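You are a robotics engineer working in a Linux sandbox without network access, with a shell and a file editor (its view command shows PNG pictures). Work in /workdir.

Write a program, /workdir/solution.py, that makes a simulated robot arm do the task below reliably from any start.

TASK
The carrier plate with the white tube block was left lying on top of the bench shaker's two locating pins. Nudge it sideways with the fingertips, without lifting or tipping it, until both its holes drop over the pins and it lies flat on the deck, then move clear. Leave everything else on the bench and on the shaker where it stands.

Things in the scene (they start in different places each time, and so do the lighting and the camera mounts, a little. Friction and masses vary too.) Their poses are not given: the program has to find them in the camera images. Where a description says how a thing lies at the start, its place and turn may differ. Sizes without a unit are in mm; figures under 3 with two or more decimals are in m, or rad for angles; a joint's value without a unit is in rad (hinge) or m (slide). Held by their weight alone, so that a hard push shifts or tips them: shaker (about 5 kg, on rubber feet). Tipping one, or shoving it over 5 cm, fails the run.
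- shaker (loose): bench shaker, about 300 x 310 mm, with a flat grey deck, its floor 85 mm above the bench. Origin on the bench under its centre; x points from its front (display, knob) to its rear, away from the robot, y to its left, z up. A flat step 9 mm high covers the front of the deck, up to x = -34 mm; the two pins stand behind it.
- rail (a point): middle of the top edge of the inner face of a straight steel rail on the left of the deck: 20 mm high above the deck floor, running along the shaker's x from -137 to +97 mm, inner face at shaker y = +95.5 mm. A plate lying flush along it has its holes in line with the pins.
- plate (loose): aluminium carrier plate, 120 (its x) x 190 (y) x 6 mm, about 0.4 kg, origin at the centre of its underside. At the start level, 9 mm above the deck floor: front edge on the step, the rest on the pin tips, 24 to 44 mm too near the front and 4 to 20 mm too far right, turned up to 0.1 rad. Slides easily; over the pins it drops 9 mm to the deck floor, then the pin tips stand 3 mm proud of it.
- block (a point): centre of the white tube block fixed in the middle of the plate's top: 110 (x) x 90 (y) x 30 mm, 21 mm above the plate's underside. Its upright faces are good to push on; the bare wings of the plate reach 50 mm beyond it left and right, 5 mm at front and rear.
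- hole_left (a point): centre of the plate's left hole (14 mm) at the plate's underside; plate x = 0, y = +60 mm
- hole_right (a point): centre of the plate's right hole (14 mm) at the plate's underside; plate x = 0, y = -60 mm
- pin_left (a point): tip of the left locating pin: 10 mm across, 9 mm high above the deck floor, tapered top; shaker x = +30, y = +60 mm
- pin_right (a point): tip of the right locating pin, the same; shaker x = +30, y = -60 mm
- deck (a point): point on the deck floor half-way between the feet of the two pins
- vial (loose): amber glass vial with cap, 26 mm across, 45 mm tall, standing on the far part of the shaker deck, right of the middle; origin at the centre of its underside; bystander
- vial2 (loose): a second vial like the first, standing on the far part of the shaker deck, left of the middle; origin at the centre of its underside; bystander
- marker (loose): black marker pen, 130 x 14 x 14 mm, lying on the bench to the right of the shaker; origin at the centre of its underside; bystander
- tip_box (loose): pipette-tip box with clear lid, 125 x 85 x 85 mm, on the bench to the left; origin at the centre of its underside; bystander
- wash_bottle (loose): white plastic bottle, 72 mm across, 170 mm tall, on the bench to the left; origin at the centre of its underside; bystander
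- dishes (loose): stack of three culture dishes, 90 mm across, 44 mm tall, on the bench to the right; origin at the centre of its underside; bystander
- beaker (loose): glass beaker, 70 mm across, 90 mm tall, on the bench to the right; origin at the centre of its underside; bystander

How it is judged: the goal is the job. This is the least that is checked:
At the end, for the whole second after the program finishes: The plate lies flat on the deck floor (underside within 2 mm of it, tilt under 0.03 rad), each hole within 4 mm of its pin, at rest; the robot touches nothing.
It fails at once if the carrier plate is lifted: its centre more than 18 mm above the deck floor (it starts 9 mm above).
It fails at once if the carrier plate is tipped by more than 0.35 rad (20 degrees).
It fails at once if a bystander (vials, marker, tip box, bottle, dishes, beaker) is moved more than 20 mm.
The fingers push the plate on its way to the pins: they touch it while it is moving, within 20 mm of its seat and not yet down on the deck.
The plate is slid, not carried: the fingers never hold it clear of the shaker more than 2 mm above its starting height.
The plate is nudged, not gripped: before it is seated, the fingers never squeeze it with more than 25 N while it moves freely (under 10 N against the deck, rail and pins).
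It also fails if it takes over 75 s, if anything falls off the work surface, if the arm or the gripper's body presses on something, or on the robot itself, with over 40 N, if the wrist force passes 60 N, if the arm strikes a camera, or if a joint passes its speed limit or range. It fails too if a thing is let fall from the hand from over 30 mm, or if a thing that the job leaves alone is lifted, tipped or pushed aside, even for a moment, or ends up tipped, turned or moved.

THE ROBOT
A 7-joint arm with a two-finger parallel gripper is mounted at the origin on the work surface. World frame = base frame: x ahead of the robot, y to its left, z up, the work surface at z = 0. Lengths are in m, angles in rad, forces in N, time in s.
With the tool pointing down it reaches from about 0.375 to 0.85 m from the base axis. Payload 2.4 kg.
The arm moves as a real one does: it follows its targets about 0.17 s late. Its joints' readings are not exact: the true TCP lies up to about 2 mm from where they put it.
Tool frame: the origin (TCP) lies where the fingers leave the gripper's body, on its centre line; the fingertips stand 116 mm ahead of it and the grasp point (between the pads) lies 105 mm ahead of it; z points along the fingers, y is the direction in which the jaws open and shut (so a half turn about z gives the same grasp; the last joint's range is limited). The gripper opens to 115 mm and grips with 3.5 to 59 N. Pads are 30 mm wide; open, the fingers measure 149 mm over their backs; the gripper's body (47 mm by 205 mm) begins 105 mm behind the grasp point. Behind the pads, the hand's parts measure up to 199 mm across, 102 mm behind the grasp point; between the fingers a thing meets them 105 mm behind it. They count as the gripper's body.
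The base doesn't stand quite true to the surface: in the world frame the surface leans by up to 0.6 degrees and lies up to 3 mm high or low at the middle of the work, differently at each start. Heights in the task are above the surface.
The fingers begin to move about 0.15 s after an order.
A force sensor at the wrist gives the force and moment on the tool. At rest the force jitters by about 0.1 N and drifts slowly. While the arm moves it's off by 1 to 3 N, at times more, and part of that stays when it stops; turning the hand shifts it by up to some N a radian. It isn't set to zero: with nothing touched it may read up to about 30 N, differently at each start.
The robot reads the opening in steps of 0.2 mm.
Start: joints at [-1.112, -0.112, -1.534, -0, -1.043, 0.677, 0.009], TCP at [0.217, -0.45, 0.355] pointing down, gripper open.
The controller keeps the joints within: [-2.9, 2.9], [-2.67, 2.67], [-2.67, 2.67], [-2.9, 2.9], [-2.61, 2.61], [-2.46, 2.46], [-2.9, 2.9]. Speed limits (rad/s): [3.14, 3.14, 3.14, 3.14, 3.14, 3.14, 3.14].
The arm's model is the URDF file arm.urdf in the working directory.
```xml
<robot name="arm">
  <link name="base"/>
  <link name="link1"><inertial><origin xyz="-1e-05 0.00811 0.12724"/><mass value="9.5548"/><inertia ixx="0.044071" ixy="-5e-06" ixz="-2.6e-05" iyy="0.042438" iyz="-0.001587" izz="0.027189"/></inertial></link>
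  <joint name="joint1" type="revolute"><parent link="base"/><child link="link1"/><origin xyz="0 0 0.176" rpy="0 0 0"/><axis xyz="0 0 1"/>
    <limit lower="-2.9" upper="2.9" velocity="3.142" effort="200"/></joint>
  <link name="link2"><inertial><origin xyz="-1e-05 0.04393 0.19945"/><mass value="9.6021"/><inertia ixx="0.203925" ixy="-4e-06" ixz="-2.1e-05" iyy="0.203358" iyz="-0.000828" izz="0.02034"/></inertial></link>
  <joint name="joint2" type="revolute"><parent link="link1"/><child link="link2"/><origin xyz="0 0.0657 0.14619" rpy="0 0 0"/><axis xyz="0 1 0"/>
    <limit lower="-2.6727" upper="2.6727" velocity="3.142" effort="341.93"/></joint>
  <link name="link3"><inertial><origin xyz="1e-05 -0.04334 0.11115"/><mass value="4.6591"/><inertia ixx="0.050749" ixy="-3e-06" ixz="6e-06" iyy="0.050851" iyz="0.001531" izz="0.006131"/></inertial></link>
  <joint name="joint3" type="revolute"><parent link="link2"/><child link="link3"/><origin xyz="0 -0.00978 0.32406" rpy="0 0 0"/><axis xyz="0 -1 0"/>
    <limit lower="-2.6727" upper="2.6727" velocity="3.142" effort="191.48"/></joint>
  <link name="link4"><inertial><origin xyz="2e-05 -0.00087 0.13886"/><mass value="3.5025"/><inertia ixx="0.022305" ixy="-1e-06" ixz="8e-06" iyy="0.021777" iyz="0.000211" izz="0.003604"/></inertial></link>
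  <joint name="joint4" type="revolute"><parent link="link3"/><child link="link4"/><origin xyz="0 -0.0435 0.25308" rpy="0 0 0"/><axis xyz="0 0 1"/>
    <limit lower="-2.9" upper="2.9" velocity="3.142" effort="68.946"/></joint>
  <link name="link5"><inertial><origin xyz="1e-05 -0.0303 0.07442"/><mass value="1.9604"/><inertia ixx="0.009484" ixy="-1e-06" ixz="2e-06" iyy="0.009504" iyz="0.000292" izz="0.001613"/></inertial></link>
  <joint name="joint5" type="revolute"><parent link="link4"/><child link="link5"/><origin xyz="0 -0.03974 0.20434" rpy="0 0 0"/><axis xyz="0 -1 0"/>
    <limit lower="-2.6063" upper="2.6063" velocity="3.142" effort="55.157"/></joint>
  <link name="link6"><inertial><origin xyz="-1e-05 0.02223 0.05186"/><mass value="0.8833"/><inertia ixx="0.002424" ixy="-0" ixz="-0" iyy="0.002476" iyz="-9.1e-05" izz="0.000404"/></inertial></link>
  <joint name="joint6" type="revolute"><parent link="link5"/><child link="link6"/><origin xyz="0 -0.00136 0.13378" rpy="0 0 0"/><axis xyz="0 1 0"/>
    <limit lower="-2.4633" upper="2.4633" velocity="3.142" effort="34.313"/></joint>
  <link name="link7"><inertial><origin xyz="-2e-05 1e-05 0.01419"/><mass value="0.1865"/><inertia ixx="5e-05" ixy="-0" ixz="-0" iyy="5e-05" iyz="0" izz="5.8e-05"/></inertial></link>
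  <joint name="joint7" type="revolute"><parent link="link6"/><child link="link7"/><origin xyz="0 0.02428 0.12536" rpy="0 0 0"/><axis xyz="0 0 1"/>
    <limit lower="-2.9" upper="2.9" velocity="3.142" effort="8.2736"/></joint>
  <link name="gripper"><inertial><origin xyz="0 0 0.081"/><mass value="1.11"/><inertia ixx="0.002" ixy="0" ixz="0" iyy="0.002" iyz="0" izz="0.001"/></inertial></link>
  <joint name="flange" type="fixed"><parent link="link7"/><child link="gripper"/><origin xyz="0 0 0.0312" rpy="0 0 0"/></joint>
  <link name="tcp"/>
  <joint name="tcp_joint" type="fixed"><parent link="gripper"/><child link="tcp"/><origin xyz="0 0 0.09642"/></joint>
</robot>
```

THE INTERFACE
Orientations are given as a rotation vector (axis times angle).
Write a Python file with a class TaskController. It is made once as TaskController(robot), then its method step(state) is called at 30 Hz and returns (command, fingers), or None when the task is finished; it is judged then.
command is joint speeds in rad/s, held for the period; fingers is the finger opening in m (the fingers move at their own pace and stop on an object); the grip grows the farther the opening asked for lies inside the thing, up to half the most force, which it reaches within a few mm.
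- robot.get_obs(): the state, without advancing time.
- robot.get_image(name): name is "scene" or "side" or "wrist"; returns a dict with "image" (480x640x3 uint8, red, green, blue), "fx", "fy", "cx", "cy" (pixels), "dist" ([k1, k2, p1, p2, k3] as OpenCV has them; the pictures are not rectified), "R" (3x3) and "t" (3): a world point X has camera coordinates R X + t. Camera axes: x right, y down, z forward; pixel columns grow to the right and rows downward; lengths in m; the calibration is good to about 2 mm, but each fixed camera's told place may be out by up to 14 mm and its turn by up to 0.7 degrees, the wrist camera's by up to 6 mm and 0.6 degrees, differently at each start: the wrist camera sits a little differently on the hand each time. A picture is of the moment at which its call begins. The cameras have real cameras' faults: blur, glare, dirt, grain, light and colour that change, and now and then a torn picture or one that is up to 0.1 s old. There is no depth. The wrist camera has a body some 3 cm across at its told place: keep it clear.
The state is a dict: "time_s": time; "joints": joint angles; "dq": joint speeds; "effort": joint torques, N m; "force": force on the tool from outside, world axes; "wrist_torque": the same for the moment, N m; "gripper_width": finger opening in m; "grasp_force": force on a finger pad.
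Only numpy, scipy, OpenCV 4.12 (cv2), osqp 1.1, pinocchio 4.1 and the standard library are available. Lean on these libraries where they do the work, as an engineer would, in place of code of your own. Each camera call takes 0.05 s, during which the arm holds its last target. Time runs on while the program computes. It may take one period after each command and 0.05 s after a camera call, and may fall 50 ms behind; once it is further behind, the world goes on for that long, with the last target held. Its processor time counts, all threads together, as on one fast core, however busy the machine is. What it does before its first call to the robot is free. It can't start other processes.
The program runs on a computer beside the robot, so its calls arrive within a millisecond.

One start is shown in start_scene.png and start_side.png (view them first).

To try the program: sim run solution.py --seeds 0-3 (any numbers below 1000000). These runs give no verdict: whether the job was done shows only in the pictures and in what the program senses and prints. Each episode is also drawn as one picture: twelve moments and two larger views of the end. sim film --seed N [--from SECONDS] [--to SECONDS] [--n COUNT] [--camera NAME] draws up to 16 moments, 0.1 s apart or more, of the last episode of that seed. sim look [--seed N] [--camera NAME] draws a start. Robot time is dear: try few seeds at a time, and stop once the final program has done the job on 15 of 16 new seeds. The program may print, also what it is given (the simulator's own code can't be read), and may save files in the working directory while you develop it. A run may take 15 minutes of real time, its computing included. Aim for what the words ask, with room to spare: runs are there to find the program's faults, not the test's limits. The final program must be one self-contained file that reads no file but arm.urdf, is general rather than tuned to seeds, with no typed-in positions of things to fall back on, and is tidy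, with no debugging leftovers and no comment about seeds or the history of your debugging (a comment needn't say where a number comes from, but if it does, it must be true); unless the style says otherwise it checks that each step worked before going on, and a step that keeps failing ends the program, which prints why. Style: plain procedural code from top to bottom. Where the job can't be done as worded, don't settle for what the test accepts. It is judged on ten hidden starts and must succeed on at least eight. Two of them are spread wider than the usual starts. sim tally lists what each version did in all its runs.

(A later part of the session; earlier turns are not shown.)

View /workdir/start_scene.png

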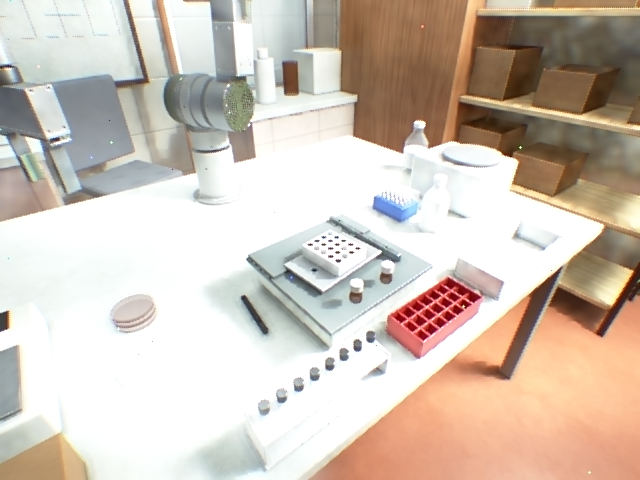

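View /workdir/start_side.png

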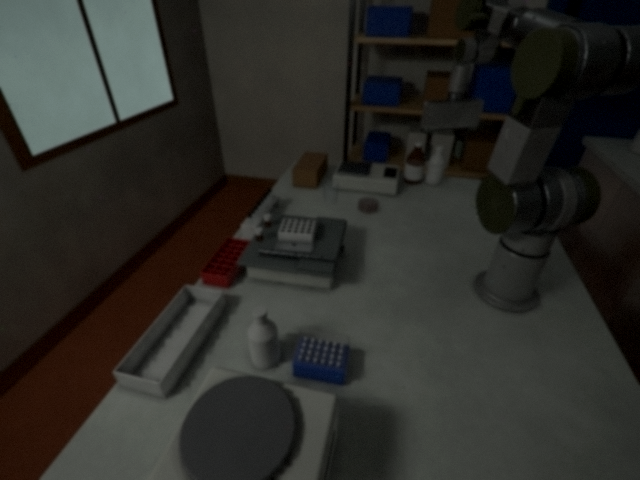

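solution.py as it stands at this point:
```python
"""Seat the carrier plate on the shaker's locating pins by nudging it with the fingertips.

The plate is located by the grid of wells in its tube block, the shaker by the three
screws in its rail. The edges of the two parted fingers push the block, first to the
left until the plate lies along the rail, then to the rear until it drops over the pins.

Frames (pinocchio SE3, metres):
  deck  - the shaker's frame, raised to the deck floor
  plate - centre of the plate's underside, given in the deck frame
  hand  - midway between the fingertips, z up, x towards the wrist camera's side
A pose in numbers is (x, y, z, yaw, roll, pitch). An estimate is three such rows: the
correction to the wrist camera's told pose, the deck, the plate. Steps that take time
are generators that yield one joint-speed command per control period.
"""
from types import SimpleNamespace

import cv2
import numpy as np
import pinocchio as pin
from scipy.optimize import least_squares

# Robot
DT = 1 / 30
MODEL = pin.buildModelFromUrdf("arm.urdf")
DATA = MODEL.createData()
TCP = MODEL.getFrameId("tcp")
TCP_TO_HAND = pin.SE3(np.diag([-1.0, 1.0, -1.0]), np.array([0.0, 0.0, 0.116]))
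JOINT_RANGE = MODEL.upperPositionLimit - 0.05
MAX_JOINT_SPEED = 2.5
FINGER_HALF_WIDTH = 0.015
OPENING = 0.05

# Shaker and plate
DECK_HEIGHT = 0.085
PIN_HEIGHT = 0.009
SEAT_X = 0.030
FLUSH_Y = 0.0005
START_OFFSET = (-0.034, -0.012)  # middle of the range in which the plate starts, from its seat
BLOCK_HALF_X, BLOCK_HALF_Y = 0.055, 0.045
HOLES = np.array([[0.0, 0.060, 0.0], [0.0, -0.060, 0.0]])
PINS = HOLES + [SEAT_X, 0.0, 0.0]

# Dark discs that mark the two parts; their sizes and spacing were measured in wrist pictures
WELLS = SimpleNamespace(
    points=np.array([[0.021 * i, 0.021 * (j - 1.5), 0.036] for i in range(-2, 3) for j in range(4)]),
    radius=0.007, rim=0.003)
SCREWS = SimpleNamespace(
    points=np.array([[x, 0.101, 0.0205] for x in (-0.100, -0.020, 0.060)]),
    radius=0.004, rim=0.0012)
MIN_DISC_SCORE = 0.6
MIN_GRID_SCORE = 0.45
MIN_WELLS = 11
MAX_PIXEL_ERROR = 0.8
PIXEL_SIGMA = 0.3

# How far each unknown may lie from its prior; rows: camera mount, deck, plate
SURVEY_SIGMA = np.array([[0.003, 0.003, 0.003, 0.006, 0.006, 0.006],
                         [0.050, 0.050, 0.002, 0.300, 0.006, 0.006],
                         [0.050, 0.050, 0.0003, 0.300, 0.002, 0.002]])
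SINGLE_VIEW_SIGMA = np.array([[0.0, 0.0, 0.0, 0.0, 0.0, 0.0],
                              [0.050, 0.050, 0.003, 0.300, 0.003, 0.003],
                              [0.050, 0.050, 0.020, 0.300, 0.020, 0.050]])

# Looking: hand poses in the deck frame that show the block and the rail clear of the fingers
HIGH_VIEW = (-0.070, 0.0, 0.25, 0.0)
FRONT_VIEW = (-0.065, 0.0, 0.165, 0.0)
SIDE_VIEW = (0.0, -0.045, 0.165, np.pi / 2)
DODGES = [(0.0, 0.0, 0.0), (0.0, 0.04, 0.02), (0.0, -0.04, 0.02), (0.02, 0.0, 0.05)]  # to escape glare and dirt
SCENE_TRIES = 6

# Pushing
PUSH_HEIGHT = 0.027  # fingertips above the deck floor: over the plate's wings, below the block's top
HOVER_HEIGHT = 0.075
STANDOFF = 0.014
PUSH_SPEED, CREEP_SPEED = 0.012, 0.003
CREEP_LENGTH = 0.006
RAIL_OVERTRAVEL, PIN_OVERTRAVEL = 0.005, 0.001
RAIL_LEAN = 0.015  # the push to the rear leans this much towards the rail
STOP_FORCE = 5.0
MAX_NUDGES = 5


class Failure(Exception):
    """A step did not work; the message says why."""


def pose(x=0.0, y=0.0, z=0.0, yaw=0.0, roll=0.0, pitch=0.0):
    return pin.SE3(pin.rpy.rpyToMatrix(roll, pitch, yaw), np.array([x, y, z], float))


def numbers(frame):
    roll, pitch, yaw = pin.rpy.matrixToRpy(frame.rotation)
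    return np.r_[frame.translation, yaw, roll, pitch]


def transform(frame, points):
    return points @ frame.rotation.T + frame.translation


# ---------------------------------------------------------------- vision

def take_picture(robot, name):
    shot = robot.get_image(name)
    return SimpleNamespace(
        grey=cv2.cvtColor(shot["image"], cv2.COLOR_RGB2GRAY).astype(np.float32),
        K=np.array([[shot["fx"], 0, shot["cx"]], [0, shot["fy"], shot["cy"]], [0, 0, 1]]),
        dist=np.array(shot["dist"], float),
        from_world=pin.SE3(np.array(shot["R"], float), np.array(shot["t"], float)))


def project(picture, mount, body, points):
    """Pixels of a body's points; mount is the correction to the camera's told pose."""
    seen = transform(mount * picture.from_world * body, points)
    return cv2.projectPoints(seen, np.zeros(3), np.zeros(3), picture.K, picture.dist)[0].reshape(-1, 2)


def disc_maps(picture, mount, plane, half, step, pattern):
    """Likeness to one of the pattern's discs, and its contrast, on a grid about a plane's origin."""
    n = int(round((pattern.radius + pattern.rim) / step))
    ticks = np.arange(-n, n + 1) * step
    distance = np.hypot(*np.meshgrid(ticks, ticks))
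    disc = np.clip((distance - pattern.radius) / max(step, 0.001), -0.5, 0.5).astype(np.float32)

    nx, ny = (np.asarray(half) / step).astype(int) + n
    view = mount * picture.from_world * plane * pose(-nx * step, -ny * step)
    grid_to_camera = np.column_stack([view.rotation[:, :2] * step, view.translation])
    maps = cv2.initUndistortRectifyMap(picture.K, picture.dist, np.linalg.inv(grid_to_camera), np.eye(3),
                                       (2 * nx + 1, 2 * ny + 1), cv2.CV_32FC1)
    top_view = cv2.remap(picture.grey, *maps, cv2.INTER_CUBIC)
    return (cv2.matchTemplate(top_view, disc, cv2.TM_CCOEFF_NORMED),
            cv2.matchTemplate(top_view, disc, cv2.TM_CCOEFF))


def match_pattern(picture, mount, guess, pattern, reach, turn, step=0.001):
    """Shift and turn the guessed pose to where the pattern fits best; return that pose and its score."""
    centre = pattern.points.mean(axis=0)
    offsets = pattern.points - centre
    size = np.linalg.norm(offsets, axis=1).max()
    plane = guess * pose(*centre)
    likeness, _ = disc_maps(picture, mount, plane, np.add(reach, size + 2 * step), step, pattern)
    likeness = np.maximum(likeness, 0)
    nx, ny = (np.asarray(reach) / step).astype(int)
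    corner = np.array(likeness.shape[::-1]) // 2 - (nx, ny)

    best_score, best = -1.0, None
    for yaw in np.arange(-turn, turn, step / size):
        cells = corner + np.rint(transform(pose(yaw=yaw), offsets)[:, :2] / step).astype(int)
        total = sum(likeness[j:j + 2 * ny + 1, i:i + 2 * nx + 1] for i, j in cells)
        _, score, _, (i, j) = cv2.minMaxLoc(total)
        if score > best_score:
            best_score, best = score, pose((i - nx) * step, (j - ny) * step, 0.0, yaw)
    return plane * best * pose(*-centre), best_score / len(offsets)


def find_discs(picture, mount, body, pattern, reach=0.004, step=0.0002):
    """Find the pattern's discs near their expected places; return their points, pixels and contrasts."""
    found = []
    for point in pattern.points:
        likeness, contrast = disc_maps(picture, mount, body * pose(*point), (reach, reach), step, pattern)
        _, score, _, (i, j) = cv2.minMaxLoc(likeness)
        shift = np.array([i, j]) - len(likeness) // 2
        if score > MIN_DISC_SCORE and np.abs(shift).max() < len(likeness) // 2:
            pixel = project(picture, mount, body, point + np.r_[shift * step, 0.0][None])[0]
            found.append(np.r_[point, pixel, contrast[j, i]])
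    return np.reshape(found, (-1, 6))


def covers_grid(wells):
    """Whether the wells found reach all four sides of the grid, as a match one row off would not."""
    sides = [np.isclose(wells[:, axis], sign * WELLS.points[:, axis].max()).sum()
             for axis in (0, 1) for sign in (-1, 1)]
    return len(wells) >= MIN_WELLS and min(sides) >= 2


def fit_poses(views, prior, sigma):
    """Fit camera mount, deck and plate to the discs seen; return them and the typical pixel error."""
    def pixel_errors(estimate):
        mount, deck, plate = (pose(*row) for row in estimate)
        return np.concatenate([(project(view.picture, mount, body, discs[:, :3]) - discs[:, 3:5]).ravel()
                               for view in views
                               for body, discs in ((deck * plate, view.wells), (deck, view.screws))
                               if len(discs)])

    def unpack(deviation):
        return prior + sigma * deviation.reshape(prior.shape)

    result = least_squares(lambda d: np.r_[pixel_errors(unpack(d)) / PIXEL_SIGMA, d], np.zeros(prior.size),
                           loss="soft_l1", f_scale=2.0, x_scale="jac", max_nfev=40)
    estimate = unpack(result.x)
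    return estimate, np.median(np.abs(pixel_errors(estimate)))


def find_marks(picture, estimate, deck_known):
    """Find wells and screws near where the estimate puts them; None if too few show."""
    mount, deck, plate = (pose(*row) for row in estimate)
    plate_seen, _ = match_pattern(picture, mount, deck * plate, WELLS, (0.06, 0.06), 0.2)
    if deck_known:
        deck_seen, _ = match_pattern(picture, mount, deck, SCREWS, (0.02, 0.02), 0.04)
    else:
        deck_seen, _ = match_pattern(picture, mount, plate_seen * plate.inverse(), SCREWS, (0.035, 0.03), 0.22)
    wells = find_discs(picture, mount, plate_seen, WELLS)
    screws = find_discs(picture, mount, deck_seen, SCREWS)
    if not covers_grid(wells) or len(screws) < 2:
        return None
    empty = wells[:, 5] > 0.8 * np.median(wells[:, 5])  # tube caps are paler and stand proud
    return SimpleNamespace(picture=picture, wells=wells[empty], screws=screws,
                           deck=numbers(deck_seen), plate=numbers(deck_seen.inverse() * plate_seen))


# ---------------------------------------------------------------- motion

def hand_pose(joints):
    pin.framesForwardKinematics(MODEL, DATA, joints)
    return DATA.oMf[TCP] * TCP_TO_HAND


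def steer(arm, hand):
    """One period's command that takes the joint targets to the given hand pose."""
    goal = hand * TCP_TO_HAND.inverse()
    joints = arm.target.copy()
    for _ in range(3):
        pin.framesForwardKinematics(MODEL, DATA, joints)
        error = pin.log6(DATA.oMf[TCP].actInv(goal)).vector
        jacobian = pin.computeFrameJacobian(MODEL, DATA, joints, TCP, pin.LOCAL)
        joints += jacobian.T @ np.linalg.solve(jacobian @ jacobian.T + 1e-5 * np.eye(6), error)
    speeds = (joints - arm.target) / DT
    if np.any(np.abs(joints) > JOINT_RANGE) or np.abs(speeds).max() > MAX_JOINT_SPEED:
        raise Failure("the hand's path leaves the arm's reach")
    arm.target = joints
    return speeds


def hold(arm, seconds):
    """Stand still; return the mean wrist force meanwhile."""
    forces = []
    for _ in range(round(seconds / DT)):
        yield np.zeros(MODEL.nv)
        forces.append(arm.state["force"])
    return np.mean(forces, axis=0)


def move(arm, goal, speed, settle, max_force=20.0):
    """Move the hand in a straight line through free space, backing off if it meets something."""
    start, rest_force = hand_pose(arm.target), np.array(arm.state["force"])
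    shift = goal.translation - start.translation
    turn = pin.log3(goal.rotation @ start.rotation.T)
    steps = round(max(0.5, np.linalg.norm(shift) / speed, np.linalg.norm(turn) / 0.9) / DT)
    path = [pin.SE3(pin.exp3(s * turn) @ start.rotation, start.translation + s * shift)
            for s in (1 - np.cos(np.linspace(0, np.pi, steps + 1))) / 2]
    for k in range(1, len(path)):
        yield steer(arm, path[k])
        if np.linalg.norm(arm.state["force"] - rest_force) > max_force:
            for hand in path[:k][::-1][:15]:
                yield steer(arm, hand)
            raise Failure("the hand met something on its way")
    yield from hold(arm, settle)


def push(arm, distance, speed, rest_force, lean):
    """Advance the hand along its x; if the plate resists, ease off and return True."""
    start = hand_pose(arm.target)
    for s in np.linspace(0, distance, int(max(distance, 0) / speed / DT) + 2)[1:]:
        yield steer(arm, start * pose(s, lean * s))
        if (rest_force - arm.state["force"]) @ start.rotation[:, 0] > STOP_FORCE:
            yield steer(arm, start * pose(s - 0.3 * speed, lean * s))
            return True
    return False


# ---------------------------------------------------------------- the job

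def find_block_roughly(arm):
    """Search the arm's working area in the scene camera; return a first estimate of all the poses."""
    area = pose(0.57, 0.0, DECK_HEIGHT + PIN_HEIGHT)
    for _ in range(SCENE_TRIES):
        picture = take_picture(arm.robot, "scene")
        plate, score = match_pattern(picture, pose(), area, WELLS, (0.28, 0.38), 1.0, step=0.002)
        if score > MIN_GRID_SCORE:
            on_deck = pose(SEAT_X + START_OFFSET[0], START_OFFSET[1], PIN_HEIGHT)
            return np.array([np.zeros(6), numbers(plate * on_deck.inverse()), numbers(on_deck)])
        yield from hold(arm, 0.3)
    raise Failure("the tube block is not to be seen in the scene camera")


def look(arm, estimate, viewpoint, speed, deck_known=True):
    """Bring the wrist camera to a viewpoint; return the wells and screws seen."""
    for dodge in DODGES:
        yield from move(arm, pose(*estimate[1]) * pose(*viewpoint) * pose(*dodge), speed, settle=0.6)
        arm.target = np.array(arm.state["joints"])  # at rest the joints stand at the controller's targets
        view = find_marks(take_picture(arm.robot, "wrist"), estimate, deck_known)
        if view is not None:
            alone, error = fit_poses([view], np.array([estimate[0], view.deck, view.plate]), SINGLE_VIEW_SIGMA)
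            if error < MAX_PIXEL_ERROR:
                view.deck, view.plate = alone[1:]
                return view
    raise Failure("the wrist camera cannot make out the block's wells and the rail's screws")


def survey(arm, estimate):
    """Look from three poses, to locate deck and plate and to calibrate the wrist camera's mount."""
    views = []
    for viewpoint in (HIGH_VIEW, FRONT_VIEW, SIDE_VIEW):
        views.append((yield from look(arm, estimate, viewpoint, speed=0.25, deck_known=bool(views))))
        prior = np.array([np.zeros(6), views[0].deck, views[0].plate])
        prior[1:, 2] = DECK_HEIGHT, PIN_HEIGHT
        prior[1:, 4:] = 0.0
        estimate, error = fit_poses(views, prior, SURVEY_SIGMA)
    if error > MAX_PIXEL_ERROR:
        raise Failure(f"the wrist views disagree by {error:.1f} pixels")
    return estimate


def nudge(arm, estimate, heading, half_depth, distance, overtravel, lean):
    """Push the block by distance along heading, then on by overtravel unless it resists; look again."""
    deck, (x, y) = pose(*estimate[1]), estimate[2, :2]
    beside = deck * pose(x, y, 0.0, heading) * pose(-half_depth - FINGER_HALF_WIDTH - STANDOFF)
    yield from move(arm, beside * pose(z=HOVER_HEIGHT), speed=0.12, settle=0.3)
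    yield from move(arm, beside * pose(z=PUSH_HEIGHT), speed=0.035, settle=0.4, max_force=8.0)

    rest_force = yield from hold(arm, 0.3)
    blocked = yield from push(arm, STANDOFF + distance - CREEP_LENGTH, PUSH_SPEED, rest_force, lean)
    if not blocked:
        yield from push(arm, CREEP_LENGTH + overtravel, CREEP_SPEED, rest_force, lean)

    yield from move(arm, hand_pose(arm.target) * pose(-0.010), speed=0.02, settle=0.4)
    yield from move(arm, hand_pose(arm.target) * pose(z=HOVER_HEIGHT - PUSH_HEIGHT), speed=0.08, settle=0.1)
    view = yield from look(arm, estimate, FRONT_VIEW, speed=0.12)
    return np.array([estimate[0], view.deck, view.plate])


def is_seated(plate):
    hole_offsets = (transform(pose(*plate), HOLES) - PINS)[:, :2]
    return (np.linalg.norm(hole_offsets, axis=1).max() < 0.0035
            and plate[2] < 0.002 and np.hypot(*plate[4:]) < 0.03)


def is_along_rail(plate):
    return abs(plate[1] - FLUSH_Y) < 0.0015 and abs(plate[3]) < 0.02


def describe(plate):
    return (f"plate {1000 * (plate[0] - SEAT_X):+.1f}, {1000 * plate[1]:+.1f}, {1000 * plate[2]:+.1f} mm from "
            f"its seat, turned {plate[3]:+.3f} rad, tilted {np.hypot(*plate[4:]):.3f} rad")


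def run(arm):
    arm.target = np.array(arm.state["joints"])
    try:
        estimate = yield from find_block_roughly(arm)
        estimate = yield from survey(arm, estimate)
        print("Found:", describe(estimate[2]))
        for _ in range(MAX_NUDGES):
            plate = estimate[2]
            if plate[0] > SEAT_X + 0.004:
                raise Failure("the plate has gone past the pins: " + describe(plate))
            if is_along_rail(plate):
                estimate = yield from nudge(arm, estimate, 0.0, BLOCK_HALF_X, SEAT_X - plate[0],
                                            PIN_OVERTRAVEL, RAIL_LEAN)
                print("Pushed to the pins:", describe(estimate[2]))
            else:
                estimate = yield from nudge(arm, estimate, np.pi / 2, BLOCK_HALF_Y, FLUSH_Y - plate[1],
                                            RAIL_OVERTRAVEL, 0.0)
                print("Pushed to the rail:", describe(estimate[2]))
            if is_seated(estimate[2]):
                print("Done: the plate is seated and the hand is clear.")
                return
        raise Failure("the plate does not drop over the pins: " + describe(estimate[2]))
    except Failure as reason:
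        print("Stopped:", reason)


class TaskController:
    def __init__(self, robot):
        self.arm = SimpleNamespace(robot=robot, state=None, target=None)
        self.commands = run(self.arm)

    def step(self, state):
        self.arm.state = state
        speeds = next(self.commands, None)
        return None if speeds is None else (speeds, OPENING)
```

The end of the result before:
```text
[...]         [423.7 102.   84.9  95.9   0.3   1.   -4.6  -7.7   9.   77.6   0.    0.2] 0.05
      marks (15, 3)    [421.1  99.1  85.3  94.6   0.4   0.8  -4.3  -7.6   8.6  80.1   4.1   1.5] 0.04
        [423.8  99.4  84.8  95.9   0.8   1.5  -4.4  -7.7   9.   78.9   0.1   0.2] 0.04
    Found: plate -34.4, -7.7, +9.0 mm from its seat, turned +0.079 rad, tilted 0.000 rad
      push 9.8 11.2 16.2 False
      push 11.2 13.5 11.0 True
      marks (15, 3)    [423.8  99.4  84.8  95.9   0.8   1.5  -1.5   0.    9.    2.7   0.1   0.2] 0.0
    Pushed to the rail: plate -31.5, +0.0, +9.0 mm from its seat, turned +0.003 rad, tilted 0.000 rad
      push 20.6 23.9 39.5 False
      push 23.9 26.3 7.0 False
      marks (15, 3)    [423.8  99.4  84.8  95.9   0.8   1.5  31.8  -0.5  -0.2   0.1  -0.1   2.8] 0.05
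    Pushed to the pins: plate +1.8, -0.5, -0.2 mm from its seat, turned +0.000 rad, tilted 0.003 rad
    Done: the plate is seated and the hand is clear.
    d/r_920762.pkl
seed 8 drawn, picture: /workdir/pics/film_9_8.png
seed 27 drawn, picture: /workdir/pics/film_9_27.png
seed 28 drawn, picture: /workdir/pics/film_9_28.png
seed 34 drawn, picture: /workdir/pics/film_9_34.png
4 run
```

```bash
cd /workdir; python3 - <<'E'
import pickle,cv2,numpy as np
o=[]
for n in ('563181','13721','177348','920762'):
    l,sh,E=pickle.load(open(f'd/r_{n}.pkl','rb')); o.append(np.hstack([sh[i][2]['image'][:320] for i in (1,3,5)]))
cv2.imwrite('m.png',np.vstack(o)[...,::-1])
E
```

View /workdir/m.png

View /workdir/pics/film_9_34.png

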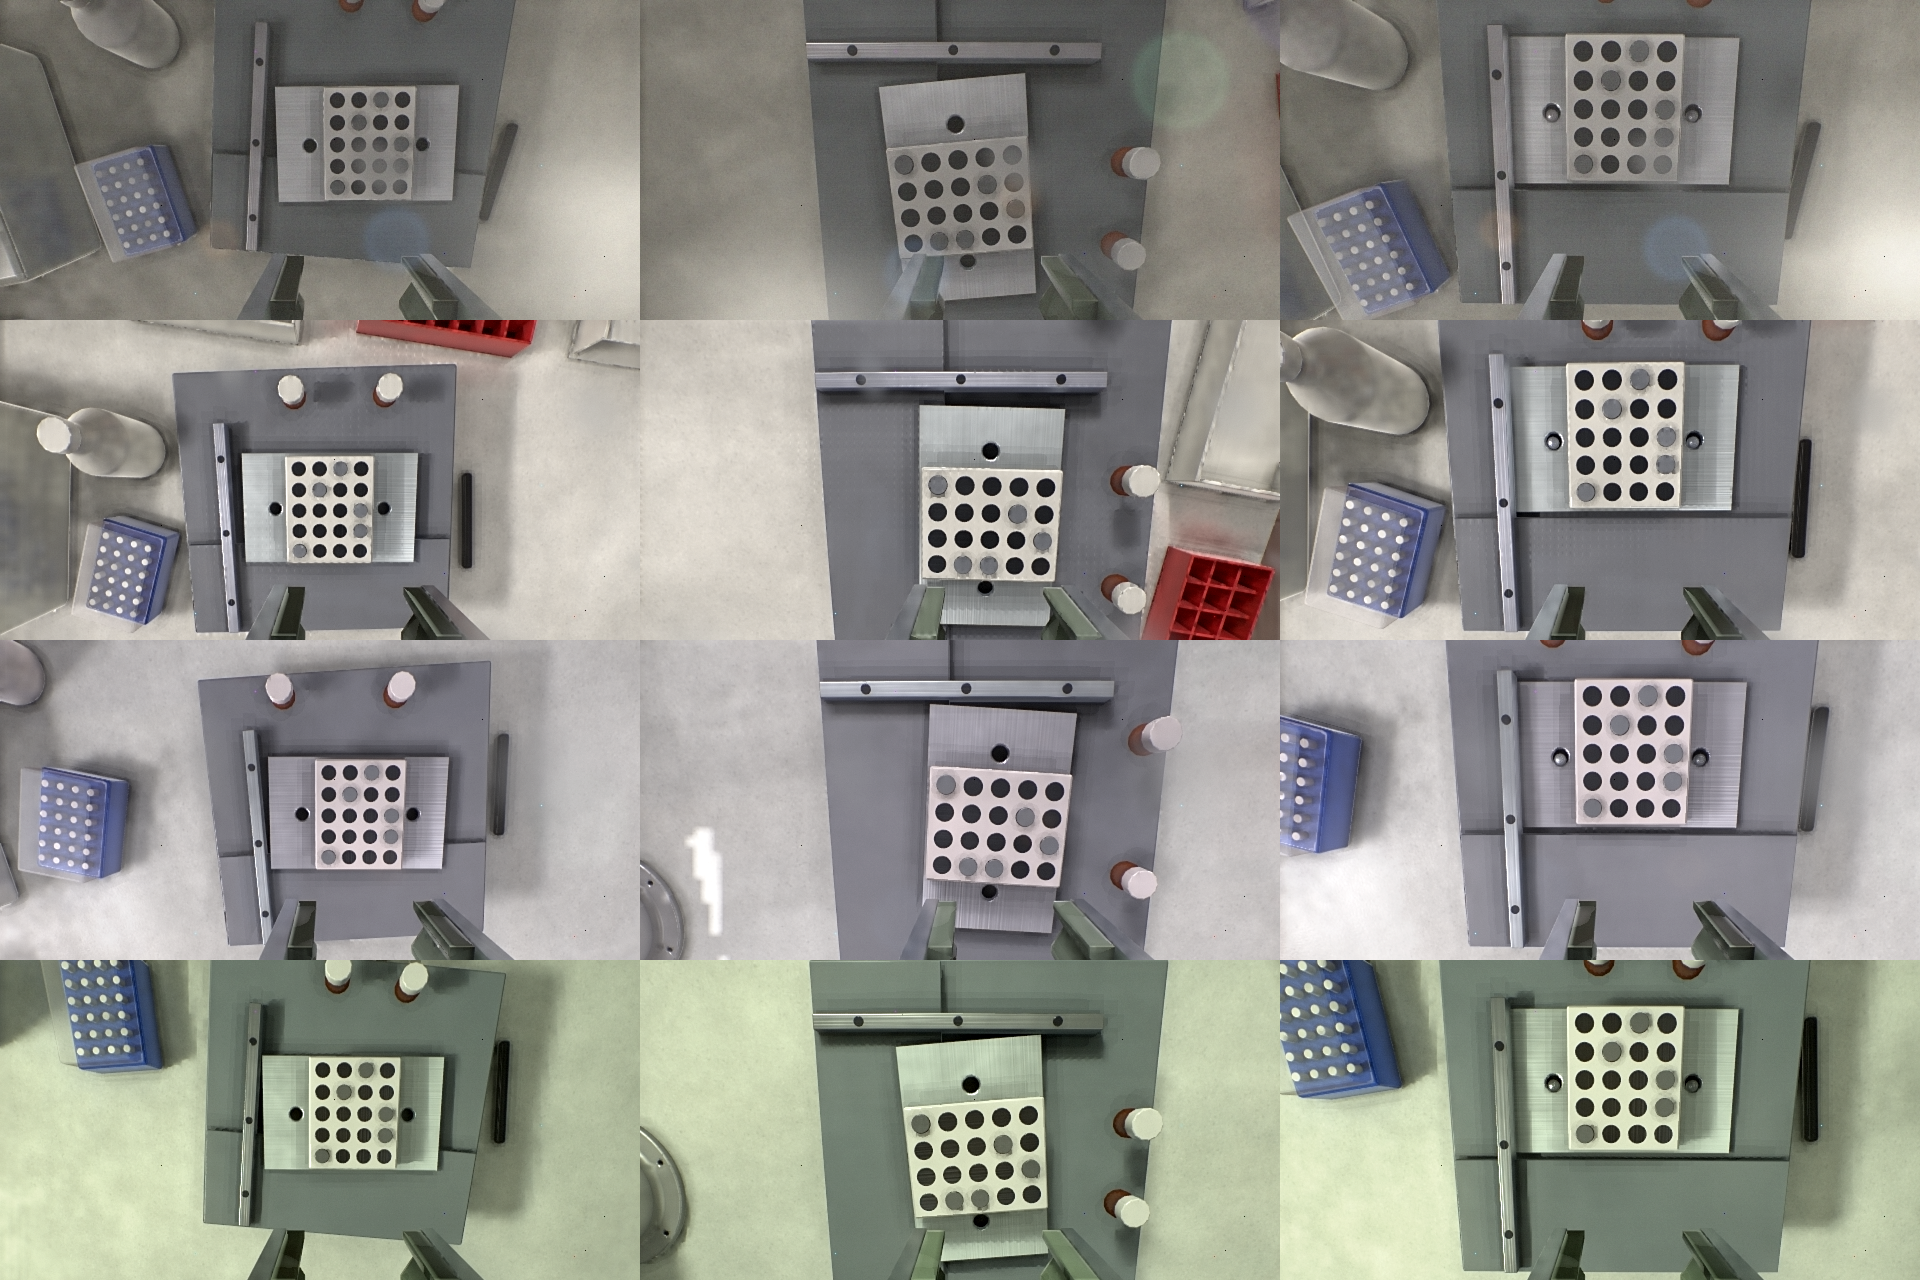

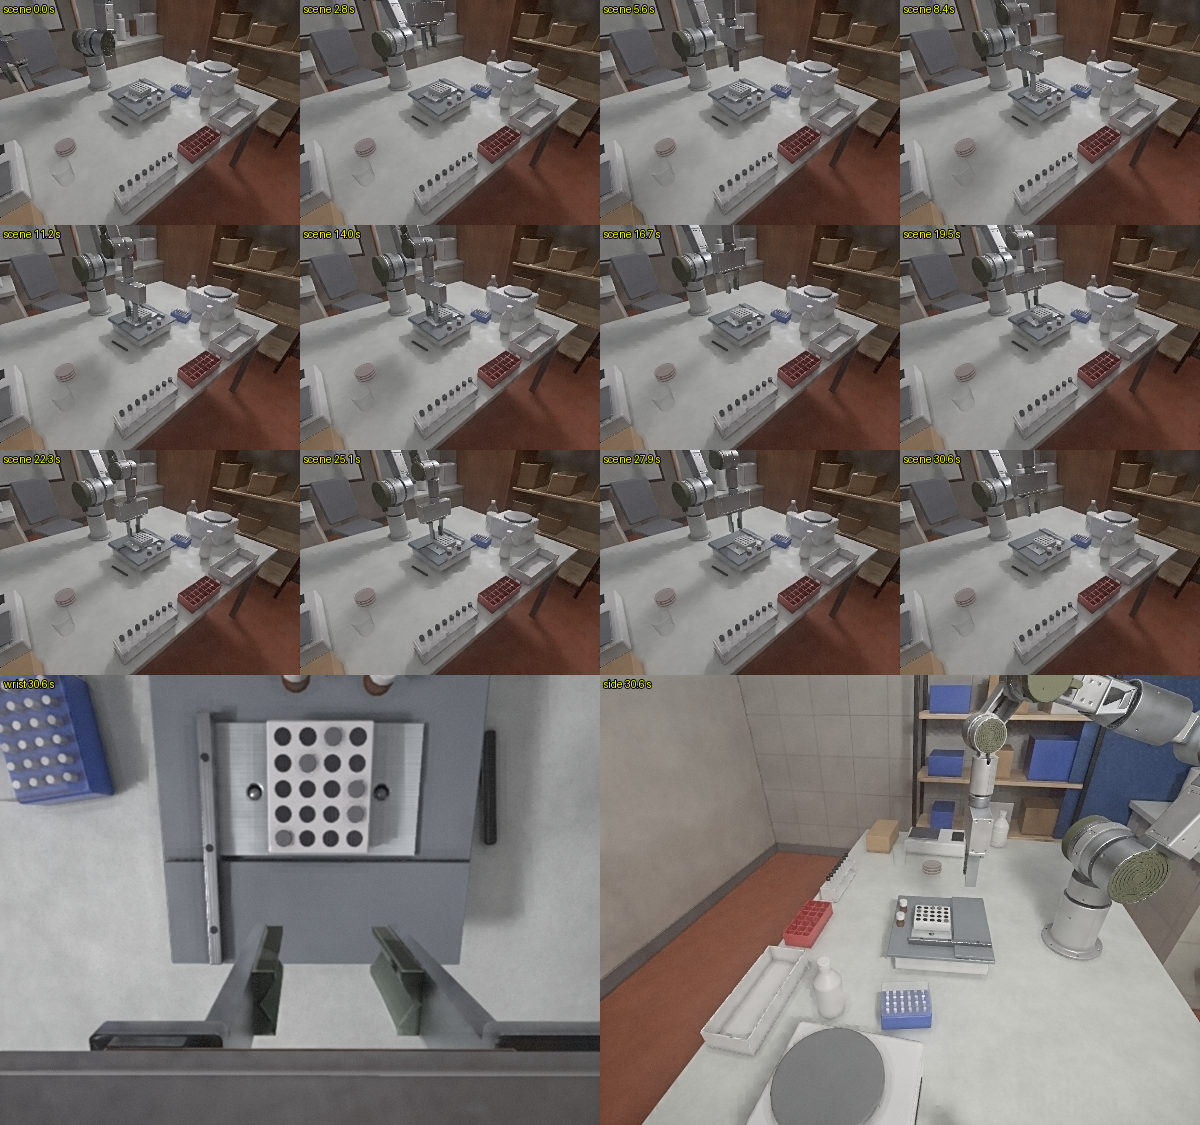

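```bash
cd /workdir; python3 - <<'E'
s=open('solution.py').read()
s=s.replace('[x, 0.101, 0.0205]','[x, 0.1015, 0.0205]').replace('SIDE_VIEW = (0.0, -0.045, 0.165,','SIDE_VIEW = (0.0, -0.055, 0.18,')
s=s.replace('''            pixel = project(picture, mount, body, point + np.r_[shift * step, 0.0][None])[0]
''','''            shift = shift + [parabola_peak(*likeness[j, i - 1:i + 2]), parabola_peak(*likeness[j - 1:j + 2, i])]
            pixel = project(picture, mount, body, point + np.r_[shift * step, 0.0][None])[0]
''')
s=s.replace('''def find_discs(''','''def parabola_peak(before, middle, after):
    return 0.5 * (after - before) / max(2 * middle - before - after, 1e-9)


def find_discs(''')
s=s.replace('"""Find the pattern\'s discs near their expected places; return their points, pixels and contrasts."""','"""Find the pattern\'s discs near their expected places; one row of (point, pixel, contrast) for each."""')
open('solution.py','w').write(s)
E
cat > t4.py <<'E'
import pickle
from solution import *
np.set_printoptions(precision=1,suppress=True,linewidth=200)
for n in ('563181','13721','177348','920762'):
    l,sh,E=pickle.load(open(f'd/r_{n}.pkl','rb')); e=E[5]
    for t,_,i in sh[1:]:
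        v=find_marks(take_picture(SimpleNamespace(get_image=lambda n:i),''),e,True)
        f,r=fit_poses([v],np.array([e[0],v.deck,v.plate]),SINGLE_VIEW_SIGMA); print(n,describe(f[2]),round(r,2),(f[1]-e[1])*1e3)
E
python3 t4.py; cat solution.py
```

```text
563181 plate -43.3, -14.9, +8.9 mm from its seat, turned +0.088 rad, tilted 0.006 rad 0.07 [-0.2 -0.5  0.2 -0.2 -0.1 -0. ]
563181 plate -43.0, -14.7, +9.2 mm from its seat, turned +0.089 rad, tilted 0.007 rad 0.03 [-0.2 -0.5 -0.1  0.2 -0.  -0.2]
563181 plate -43.0, -14.7, +8.5 mm from its seat, turned +0.090 rad, tilted 0.004 rad 0.04 [-0.2 -0.5  0.2 -0.3  0.  -0.1]
563181 plate -39.3, +0.4, +9.0 mm from its seat, turned +0.001 rad, tilted 0.006 rad 0.03 [-0.1 -0.5  0.   0.9 -0.  -0.1]
563181 plate +1.9, -0.3, +0.1 mm from its seat, turned -0.001 rad, tilted 0.001 rad 0.02 [-0.2 -0.5  0.   0.2  0.  -0.1]
13721 plate -26.7, -13.5, +9.1 mm from its seat, turned -0.025 rad, tilted 0.005 rad 0.01 [ 0.  -0.5 -0.2 -0.3 -0.   0. ]
13721 plate -26.5, -13.6, +9.4 mm from its seat, turned -0.025 rad, tilted 0.002 rad 0.01 [-0.1 -0.5 -0.4 -0.7 -0.1  0.2]
13721 plate -26.6, -13.6, +8.8 mm from its seat, turned -0.026 rad, tilted 0.004 rad 0.01 [ 0.1 -0.4  0.2  0.2  0.   0.1]
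13721 plate -26.4, +0.5, +9.3 mm from its seat, turned -0.001 rad, tilted 0.003 rad 0.02 [-0.1 -0.5 -0.4 -0.7 -0.1  0.1]
13721 plate +1.5, -0.5, +0.1 mm from its seat, turned +0.006 rad, tilted 0.003 rad 0.01 [ 0.  -0.5 -0.3 -0.3 -0.   0.2]
177348 plate -25.4, -7.3, +9.0 mm from its seat, turned -0.060 rad, tilted 0.004 rad 0.02 [-0.1 -0.6 -0.1  0.   0.  -0. ]
177348 plate -25.4, -7.3, +8.8 mm from its seat, turned -0.061 rad, tilted 0.005 rad 0.02 [-0.1 -0.5  0.1 -0.1  0.1 -0.1]
177348 plate -25.4, -7.3, +8.7 mm from its seat, turned -0.060 rad, tilted 0.003 rad 0.01 [-0.1 -0.6  0.3 -0.5  0.1 -0.1]
177348 plate -27.2, +0.5, +8.9 mm from its seat, turned -0.001 rad, tilted 0.004 rad 0.02 [-0.  -0.5  0.   0.2  0.1 -0.1]
177348 plate +2.0, -0.2, +0.0 mm from its seat, turned -0.000 rad, tilted 0.003 rad 0.02 [-0.1 -0.5  0.  -0.2  0.1 -0.1]
920762 plate -34.4, -7.2, +8.7 mm from its seat, turned +0.079 rad, tilted 0.001 rad 0.01 [ 0.1 -0.5 -0.   0.3 -0.  -0.1]
920762 plate -34.5, -7.2, +9.0 mm from its seat, turned +0.078 rad, tilted 0.001 rad 0.02 [ 0.2 -0.5 -0.2  1.   0.   0.1]
920762 plate -34.3, -7.2, +8.5 mm from its seat, turned +0.080 rad, tilted 0.003 rad 0.02 [-0.1 -0.5  0.3 -0.5  0.1  0.1]
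920762 plate -31.4, +0.5, +8.8 mm from its seat, turned +0.003 rad, tilted 0.001 rad 0.02 [ 0.  -0.5  0.  -0.5  0.   0. ]
920762 plate +1.9, -0.0, -0.1 mm from its seat, turned -0.001 rad, tilted 0.001 rad 0.01 [ 0.1 -0.5 -0.1 -0.1  0.   0.1]
"""Seat the carrier plate on the shaker's locating pins by nudging it with the fingertips.

The plate is located by the grid of wells in its tube block, the shaker by the three
screws in its rail. The edges of the two parted fingers push the block, first to the
left until the plate lies along the rail, then to the rear until it drops over the pins.

Frames (pinocchio SE3, metres):
  deck  - the shaker's frame, raised to the deck floor
  plate - centre of the plate's underside, given in the deck frame
  hand  - midway between the fingertips, z up, x towards the wrist camera's side
A pose in numbers is (x, y, z, yaw, roll, pitch). An estimate is three such rows: the
correction to the wrist camera's told pose, the deck, the plate. Steps that take time
are generators that yield one joint-speed command per control period.
"""
from types import SimpleNamespace

import cv2
import numpy as np
import pinocchio as pin
from scipy.optimize import least_squares

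# Robot
DT = 1 / 30
MODEL = pin.buildModelFromUrdf("arm.urdf")
DATA = MODEL.createData()
TCP = MODEL.getFrameId("tcp")
TCP_TO_HAND = pin.SE3(np.diag([-1.0, 1.0, -1.0]), np.array([0.0, 0.0, 0.116]))
JOINT_RANGE = MODEL.upperPositionLimit - 0.05
MAX_JOINT_SPEED = 2.5
FINGER_HALF_WIDTH = 0.015
OPENING = 0.05

# Shaker and plate
DECK_HEIGHT = 0.085
PIN_HEIGHT = 0.009
SEAT_X = 0.030
FLUSH_Y = 0.0005
START_OFFSET = (-0.034, -0.012)  # middle of the range in which the plate starts, from its seat
BLOCK_HALF_X, BLOCK_HALF_Y = 0.055, 0.045
HOLES = np.array([[0.0, 0.060, 0.0], [0.0, -0.060, 0.0]])
PINS = HOLES + [SEAT_X, 0.0, 0.0]

# Dark discs that mark the two parts; their sizes and spacing were measured in wrist pictures
WELLS = SimpleNamespace(
    points=np.array([[0.021 * i, 0.021 * (j - 1.5), 0.036] for i in range(-2, 3) for j in range(4)]),
    radius=0.007, rim=0.003)
SCREWS = SimpleNamespace(
    points=np.array([[x, 0.1015, 0.0205] for x in (-0.100, -0.020, 0.060)]),
    radius=0.004, rim=0.0012)
MIN_DISC_SCORE = 0.6
MIN_GRID_SCORE = 0.45
MIN_WELLS = 11
MAX_PIXEL_ERROR = 0.8
PIXEL_SIGMA = 0.3

# How far each unknown may lie from its prior; rows: camera mount, deck, plate
SURVEY_SIGMA = np.array([[0.003, 0.003, 0.003, 0.006, 0.006, 0.006],
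                         [0.050, 0.050, 0.002, 0.300, 0.006, 0.006],
                         [0.050, 0.050, 0.0003, 0.300, 0.002, 0.002]])
SINGLE_VIEW_SIGMA = np.array([[0.0, 0.0, 0.0, 0.0, 0.0, 0.0],
                              [0.050, 0.050, 0.003, 0.300, 0.003, 0.003],
                              [0.050, 0.050, 0.020, 0.300, 0.020, 0.050]])

# Looking: hand poses in the deck frame that show the block and the rail clear of the fingers
HIGH_VIEW = (-0.070, 0.0, 0.25, 0.0)
FRONT_VIEW = (-0.065, 0.0, 0.165, 0.0)
SIDE_VIEW = (0.0, -0.055, 0.18, np.pi / 2)
DODGES = [(0.0, 0.0, 0.0), (0.0, 0.04, 0.02), (0.0, -0.04, 0.02), (0.02, 0.0, 0.05)]  # to escape glare and dirt
SCENE_TRIES = 6

# Pushing
PUSH_HEIGHT = 0.027  # fingertips above the deck floor: over the plate's wings, below the block's top
HOVER_HEIGHT = 0.075
STANDOFF = 0.014
PUSH_SPEED, CREEP_SPEED = 0.012, 0.003
CREEP_LENGTH = 0.006
RAIL_OVERTRAVEL, PIN_OVERTRAVEL = 0.005, 0.001
RAIL_LEAN = 0.015  # the push to the rear leans this much towards the rail
STOP_FORCE = 5.0
MAX_NUDGES = 5


class Failure(Exception):
    """A step did not work; the message says why."""


def pose(x=0.0, y=0.0, z=0.0, yaw=0.0, roll=0.0, pitch=0.0):
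    return pin.SE3(pin.rpy.rpyToMatrix(roll, pitch, yaw), np.array([x, y, z], float))


def numbers(frame):
    roll, pitch, yaw = pin.rpy.matrixToRpy(frame.rotation)
    return np.r_[frame.translation, yaw, roll, pitch]


def transform(frame, points):
    return points @ frame.rotation.T + frame.translation


# ---------------------------------------------------------------- vision

def take_picture(robot, name):
    shot = robot.get_image(name)
    return SimpleNamespace(
        grey=cv2.cvtColor(shot["image"], cv2.COLOR_RGB2GRAY).astype(np.float32),
        K=np.array([[shot["fx"], 0, shot["cx"]], [0, shot["fy"], shot["cy"]], [0, 0, 1]]),
        dist=np.array(shot["dist"], float),
        from_world=pin.SE3(np.array(shot["R"], float), np.array(shot["t"], float)))


def project(picture, mount, body, points):
    """Pixels of a body's points; mount is the correction to the camera's told pose."""
    seen = transform(mount * picture.from_world * body, points)
    return cv2.projectPoints(seen, np.zeros(3), np.zeros(3), picture.K, picture.dist)[0].reshape(-1, 2)


def disc_maps(picture, mount, plane, half, step, pattern):
    """Likeness to one of the pattern's discs, and its contrast, on a grid about a plane's origin."""
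    n = int(round((pattern.radius + pattern.rim) / step))
    ticks = np.arange(-n, n + 1) * step
    distance = np.hypot(*np.meshgrid(ticks, ticks))
    disc = np.clip((distance - pattern.radius) / max(step, 0.001), -0.5, 0.5).astype(np.float32)

    nx, ny = (np.asarray(half) / step).astype(int) + n
    view = mount * picture.from_world * plane * pose(-nx * step, -ny * step)
    grid_to_camera = np.column_stack([view.rotation[:, :2] * step, view.translation])
    maps = cv2.initUndistortRectifyMap(picture.K, picture.dist, np.linalg.inv(grid_to_camera), np.eye(3),
                                       (2 * nx + 1, 2 * ny + 1), cv2.CV_32FC1)
    top_view = cv2.remap(picture.grey, *maps, cv2.INTER_CUBIC)
    return (cv2.matchTemplate(top_view, disc, cv2.TM_CCOEFF_NORMED),
            cv2.matchTemplate(top_view, disc, cv2.TM_CCOEFF))


def match_pattern(picture, mount, guess, pattern, reach, turn, step=0.001):
    """Shift and turn the guessed pose to where the pattern fits best; return that pose and its score."""
    centre = pattern.points.mean(axis=0)
    offsets = pattern.points - centre
    size = np.linalg.norm(offsets, axis=1).max()
    plane = guess * pose(*centre)
    likeness, _ = disc_maps(picture, mount, plane, np.add(reach, size + 2 * step), step, pattern)
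    likeness = np.maximum(likeness, 0)
    nx, ny = (np.asarray(reach) / step).astype(int)
    corner = np.array(likeness.shape[::-1]) // 2 - (nx, ny)

    best_score, best = -1.0, None
    for yaw in np.arange(-turn, turn, step / size):
        cells = corner + np.rint(transform(pose(yaw=yaw), offsets)[:, :2] / step).astype(int)
        total = sum(likeness[j:j + 2 * ny + 1, i:i + 2 * nx + 1] for i, j in cells)
        _, score, _, (i, j) = cv2.minMaxLoc(total)
        if score > best_score:
            best_score, best = score, pose((i - nx) * step, (j - ny) * step, 0.0, yaw)
    return plane * best * pose(*-centre), best_score / len(offsets)


def parabola_peak(before, middle, after):
    return 0.5 * (after - before) / max(2 * middle - before - after, 1e-9)


def find_discs(picture, mount, body, pattern, reach=0.004, step=0.0002):
    """Find the pattern's discs near their expected places; one row of (point, pixel, contrast) for each."""
    found = []
    for point in pattern.points:
        likeness, contrast = disc_maps(picture, mount, body * pose(*point), (reach, reach), step, pattern)
        _, score, _, (i, j) = cv2.minMaxLoc(likeness)
        shift = np.array([i, j]) - len(likeness) // 2
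        if score > MIN_DISC_SCORE and np.abs(shift).max() < len(likeness) // 2:
            shift = shift + [parabola_peak(*likeness[j, i - 1:i + 2]), parabola_peak(*likeness[j - 1:j + 2, i])]
            pixel = project(picture, mount, body, point + np.r_[shift * step, 0.0][None])[0]
            found.append(np.r_[point, pixel, contrast[j, i]])
    return np.reshape(found, (-1, 6))


def covers_grid(wells):
    """Whether the wells found reach all four sides of the grid, as a match one row off would not."""
    sides = [np.isclose(wells[:, axis], sign * WELLS.points[:, axis].max()).sum()
             for axis in (0, 1) for sign in (-1, 1)]
    return len(wells) >= MIN_WELLS and min(sides) >= 2


def fit_poses(views, prior, sigma):
    """Fit camera mount, deck and plate to the discs seen; return them and the typical pixel error."""
    def pixel_errors(estimate):
        mount, deck, plate = (pose(*row) for row in estimate)
        return np.concatenate([(project(view.picture, mount, body, discs[:, :3]) - discs[:, 3:5]).ravel()
                               for view in views
                               for body, discs in ((deck * plate, view.wells), (deck, view.screws))
                               if len(discs)])

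    def unpack(deviation):
        return prior + sigma * deviation.reshape(prior.shape)

    result = least_squares(lambda d: np.r_[pixel_errors(unpack(d)) / PIXEL_SIGMA, d], np.zeros(prior.size),
                           loss="soft_l1", f_scale=2.0, x_scale="jac", max_nfev=40)
    estimate = unpack(result.x)
    return estimate, np.median(np.abs(pixel_errors(estimate)))


def find_marks(picture, estimate, deck_known):
    """Find wells and screws near where the estimate puts them; None if too few show."""
    mount, deck, plate = (pose(*row) for row in estimate)
    plate_seen, _ = match_pattern(picture, mount, deck * plate, WELLS, (0.06, 0.06), 0.2)
    if deck_known:
        deck_seen, _ = match_pattern(picture, mount, deck, SCREWS, (0.02, 0.02), 0.04)
    else:
        deck_seen, _ = match_pattern(picture, mount, plate_seen * plate.inverse(), SCREWS, (0.035, 0.03), 0.22)
    wells = find_discs(picture, mount, plate_seen, WELLS)
    screws = find_discs(picture, mount, deck_seen, SCREWS)
    if not covers_grid(wells) or len(screws) < 2:
        return None
    empty = wells[:, 5] > 0.8 * np.median(wells[:, 5])  # tube caps are paler and stand proud
    return SimpleNamespace(picture=picture, wells=wells[empty], screws=screws,
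                           deck=numbers(deck_seen), plate=numbers(deck_seen.inverse() * plate_seen))


# ---------------------------------------------------------------- motion

def hand_pose(joints):
    pin.framesForwardKinematics(MODEL, DATA, joints)
    return DATA.oMf[TCP] * TCP_TO_HAND


def steer(arm, hand):
    """One period's command that takes the joint targets to the given hand pose."""
    goal = hand * TCP_TO_HAND.inverse()
    joints = arm.target.copy()
    for _ in range(3):
        pin.framesForwardKinematics(MODEL, DATA, joints)
        error = pin.log6(DATA.oMf[TCP].actInv(goal)).vector
        jacobian = pin.computeFrameJacobian(MODEL, DATA, joints, TCP, pin.LOCAL)
        joints += jacobian.T @ np.linalg.solve(jacobian @ jacobian.T + 1e-5 * np.eye(6), error)
    speeds = (joints - arm.target) / DT
    if np.any(np.abs(joints) > JOINT_RANGE) or np.abs(speeds).max() > MAX_JOINT_SPEED:
        raise Failure("the hand's path leaves the arm's reach")
    arm.target = joints
    return speeds


def hold(arm, seconds):
    """Stand still; return the mean wrist force meanwhile."""
    forces = []
    for _ in range(round(seconds / DT)):
        yield np.zeros(MODEL.nv)
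        forces.append(arm.state["force"])
    return np.mean(forces, axis=0)


def move(arm, goal, speed, settle, max_force=20.0):
    """Move the hand in a straight line through free space, backing off if it meets something."""
    start, rest_force = hand_pose(arm.target), np.array(arm.state["force"])
    shift = goal.translation - start.translation
    turn = pin.log3(goal.rotation @ start.rotation.T)
    steps = round(max(0.5, np.linalg.norm(shift) / speed, np.linalg.norm(turn) / 0.9) / DT)
    path = [pin.SE3(pin.exp3(s * turn) @ start.rotation, start.translation + s * shift)
            for s in (1 - np.cos(np.linspace(0, np.pi, steps + 1))) / 2]
    for k in range(1, len(path)):
        yield steer(arm, path[k])
        if np.linalg.norm(arm.state["force"] - rest_force) > max_force:
            for hand in path[:k][::-1][:15]:
                yield steer(arm, hand)
            raise Failure("the hand met something on its way")
    yield from hold(arm, settle)


def push(arm, distance, speed, rest_force, lean):
    """Advance the hand along its x; if the plate resists, ease off and return True."""
    start = hand_pose(arm.target)
    for s in np.linspace(0, distance, int(max(distance, 0) / speed / DT) + 2)[1:]:
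        yield steer(arm, start * pose(s, lean * s))
        if (rest_force - arm.state["force"]) @ start.rotation[:, 0] > STOP_FORCE:
            yield steer(arm, start * pose(s - 0.3 * speed, lean * s))
            return True
    return False


# ---------------------------------------------------------------- the job

def find_block_roughly(arm):
    """Search the arm's working area in the scene camera; return a first estimate of all the poses."""
    area = pose(0.57, 0.0, DECK_HEIGHT + PIN_HEIGHT)
    for _ in range(SCENE_TRIES):
        picture = take_picture(arm.robot, "scene")
        plate, score = match_pattern(picture, pose(), area, WELLS, (0.28, 0.38), 1.0, step=0.002)
        if score > MIN_GRID_SCORE:
            on_deck = pose(SEAT_X + START_OFFSET[0], START_OFFSET[1], PIN_HEIGHT)
            return np.array([np.zeros(6), numbers(plate * on_deck.inverse()), numbers(on_deck)])
        yield from hold(arm, 0.3)
    raise Failure("the tube block is not to be seen in the scene camera")


def look(arm, estimate, viewpoint, speed, deck_known=True):
    """Bring the wrist camera to a viewpoint; return the wells and screws seen."""
    for dodge in DODGES:
        yield from move(arm, pose(*estimate[1]) * pose(*viewpoint) * pose(*dodge), speed, settle=0.6)
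        arm.target = np.array(arm.state["joints"])  # at rest the joints stand at the controller's targets
        view = find_marks(take_picture(arm.robot, "wrist"), estimate, deck_known)
        if view is not None:
            alone, error = fit_poses([view], np.array([estimate[0], view.deck, view.plate]), SINGLE_VIEW_SIGMA)
            if error < MAX_PIXEL_ERROR:
                view.deck, view.plate = alone[1:]
                return view
    raise Failure("the wrist camera cannot make out the block's wells and the rail's screws")


def survey(arm, estimate):
    """Look from three poses, to locate deck and plate and to calibrate the wrist camera's mount."""
    views = []
    for viewpoint in (HIGH_VIEW, FRONT_VIEW, SIDE_VIEW):
        views.append((yield from look(arm, estimate, viewpoint, speed=0.25, deck_known=bool(views))))
        prior = np.array([np.zeros(6), views[0].deck, views[0].plate])
        prior[1:, 2] = DECK_HEIGHT, PIN_HEIGHT
        prior[1:, 4:] = 0.0
        estimate, error = fit_poses(views, prior, SURVEY_SIGMA)
    if error > MAX_PIXEL_ERROR:
        raise Failure(f"the wrist views disagree by {error:.1f} pixels")
    return estimate


def nudge(arm, estimate, heading, half_depth, distance, overtravel, lean):
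    """Push the block by distance along heading, then on by overtravel unless it resists; look again."""
    deck, (x, y) = pose(*estimate[1]), estimate[2, :2]
    beside = deck * pose(x, y, 0.0, heading) * pose(-half_depth - FINGER_HALF_WIDTH - STANDOFF)
    yield from move(arm, beside * pose(z=HOVER_HEIGHT), speed=0.12, settle=0.3)
    yield from move(arm, beside * pose(z=PUSH_HEIGHT), speed=0.035, settle=0.4, max_force=8.0)

    rest_force = yield from hold(arm, 0.3)
    blocked = yield from push(arm, STANDOFF + distance - CREEP_LENGTH, PUSH_SPEED, rest_force, lean)
    if not blocked:
        yield from push(arm, CREEP_LENGTH + overtravel, CREEP_SPEED, rest_force, lean)

    yield from move(arm, hand_pose(arm.target) * pose(-0.010), speed=0.02, settle=0.4)
    yield from move(arm, hand_pose(arm.target) * pose(z=HOVER_HEIGHT - PUSH_HEIGHT), speed=0.08, settle=0.1)
    view = yield from look(arm, estimate, FRONT_VIEW, speed=0.12)
    return np.array([estimate[0], view.deck, view.plate])


def is_seated(plate):
    hole_offsets = (transform(pose(*plate), HOLES) - PINS)[:, :2]
    return (np.linalg.norm(hole_offsets, axis=1).max() < 0.0035
            and plate[2] < 0.002 and np.hypot(*plate[4:]) < 0.03)


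def is_along_rail(plate):
    return abs(plate[1] - FLUSH_Y) < 0.0015 and abs(plate[3]) < 0.02


def describe(plate):
    return (f"plate {1000 * (plate[0] - SEAT_X):+.1f}, {1000 * plate[1]:+.1f}, {1000 * plate[2]:+.1f} mm from "
            f"its seat, turned {plate[3]:+.3f} rad, tilted {np.hypot(*plate[4:]):.3f} rad")


def run(arm):
    arm.target = np.array(arm.state["joints"])
    try:
        estimate = yield from find_block_roughly(arm)
        estimate = yield from survey(arm, estimate)
        print("Found:", describe(estimate[2]))
        for _ in range(MAX_NUDGES):
            plate = estimate[2]
            if plate[0] > SEAT_X + 0.004:
                raise Failure("the plate has gone past the pins: " + describe(plate))
            if is_along_rail(plate):
                estimate = yield from nudge(arm, estimate, 0.0, BLOCK_HALF_X, SEAT_X - plate[0],
                                            PIN_OVERTRAVEL, RAIL_LEAN)
                print("Pushed to the pins:", describe(estimate[2]))
            else:
                estimate = yield from nudge(arm, estimate, np.pi / 2, BLOCK_HALF_Y, FLUSH_Y - plate[1],
                                            RAIL_OVERTRAVEL, 0.0)
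                print("Pushed to the rail:", describe(estimate[2]))
            if is_seated(estimate[2]):
                print("Done: the plate is seated and the hand is clear.")
                return
        raise Failure("the plate does not drop over the pins: " + describe(estimate[2]))
    except Failure as reason:
        print("Stopped:", reason)


class TaskController:
    def __init__(self, robot):
        self.arm = SimpleNamespace(robot=robot, state=None, target=None)
        self.commands = run(self.arm)

    def step(self, state):
        self.arm.state = state
        speeds = next(self.commands, None)
        return None if speeds is None else (speeds, OPENING)
```

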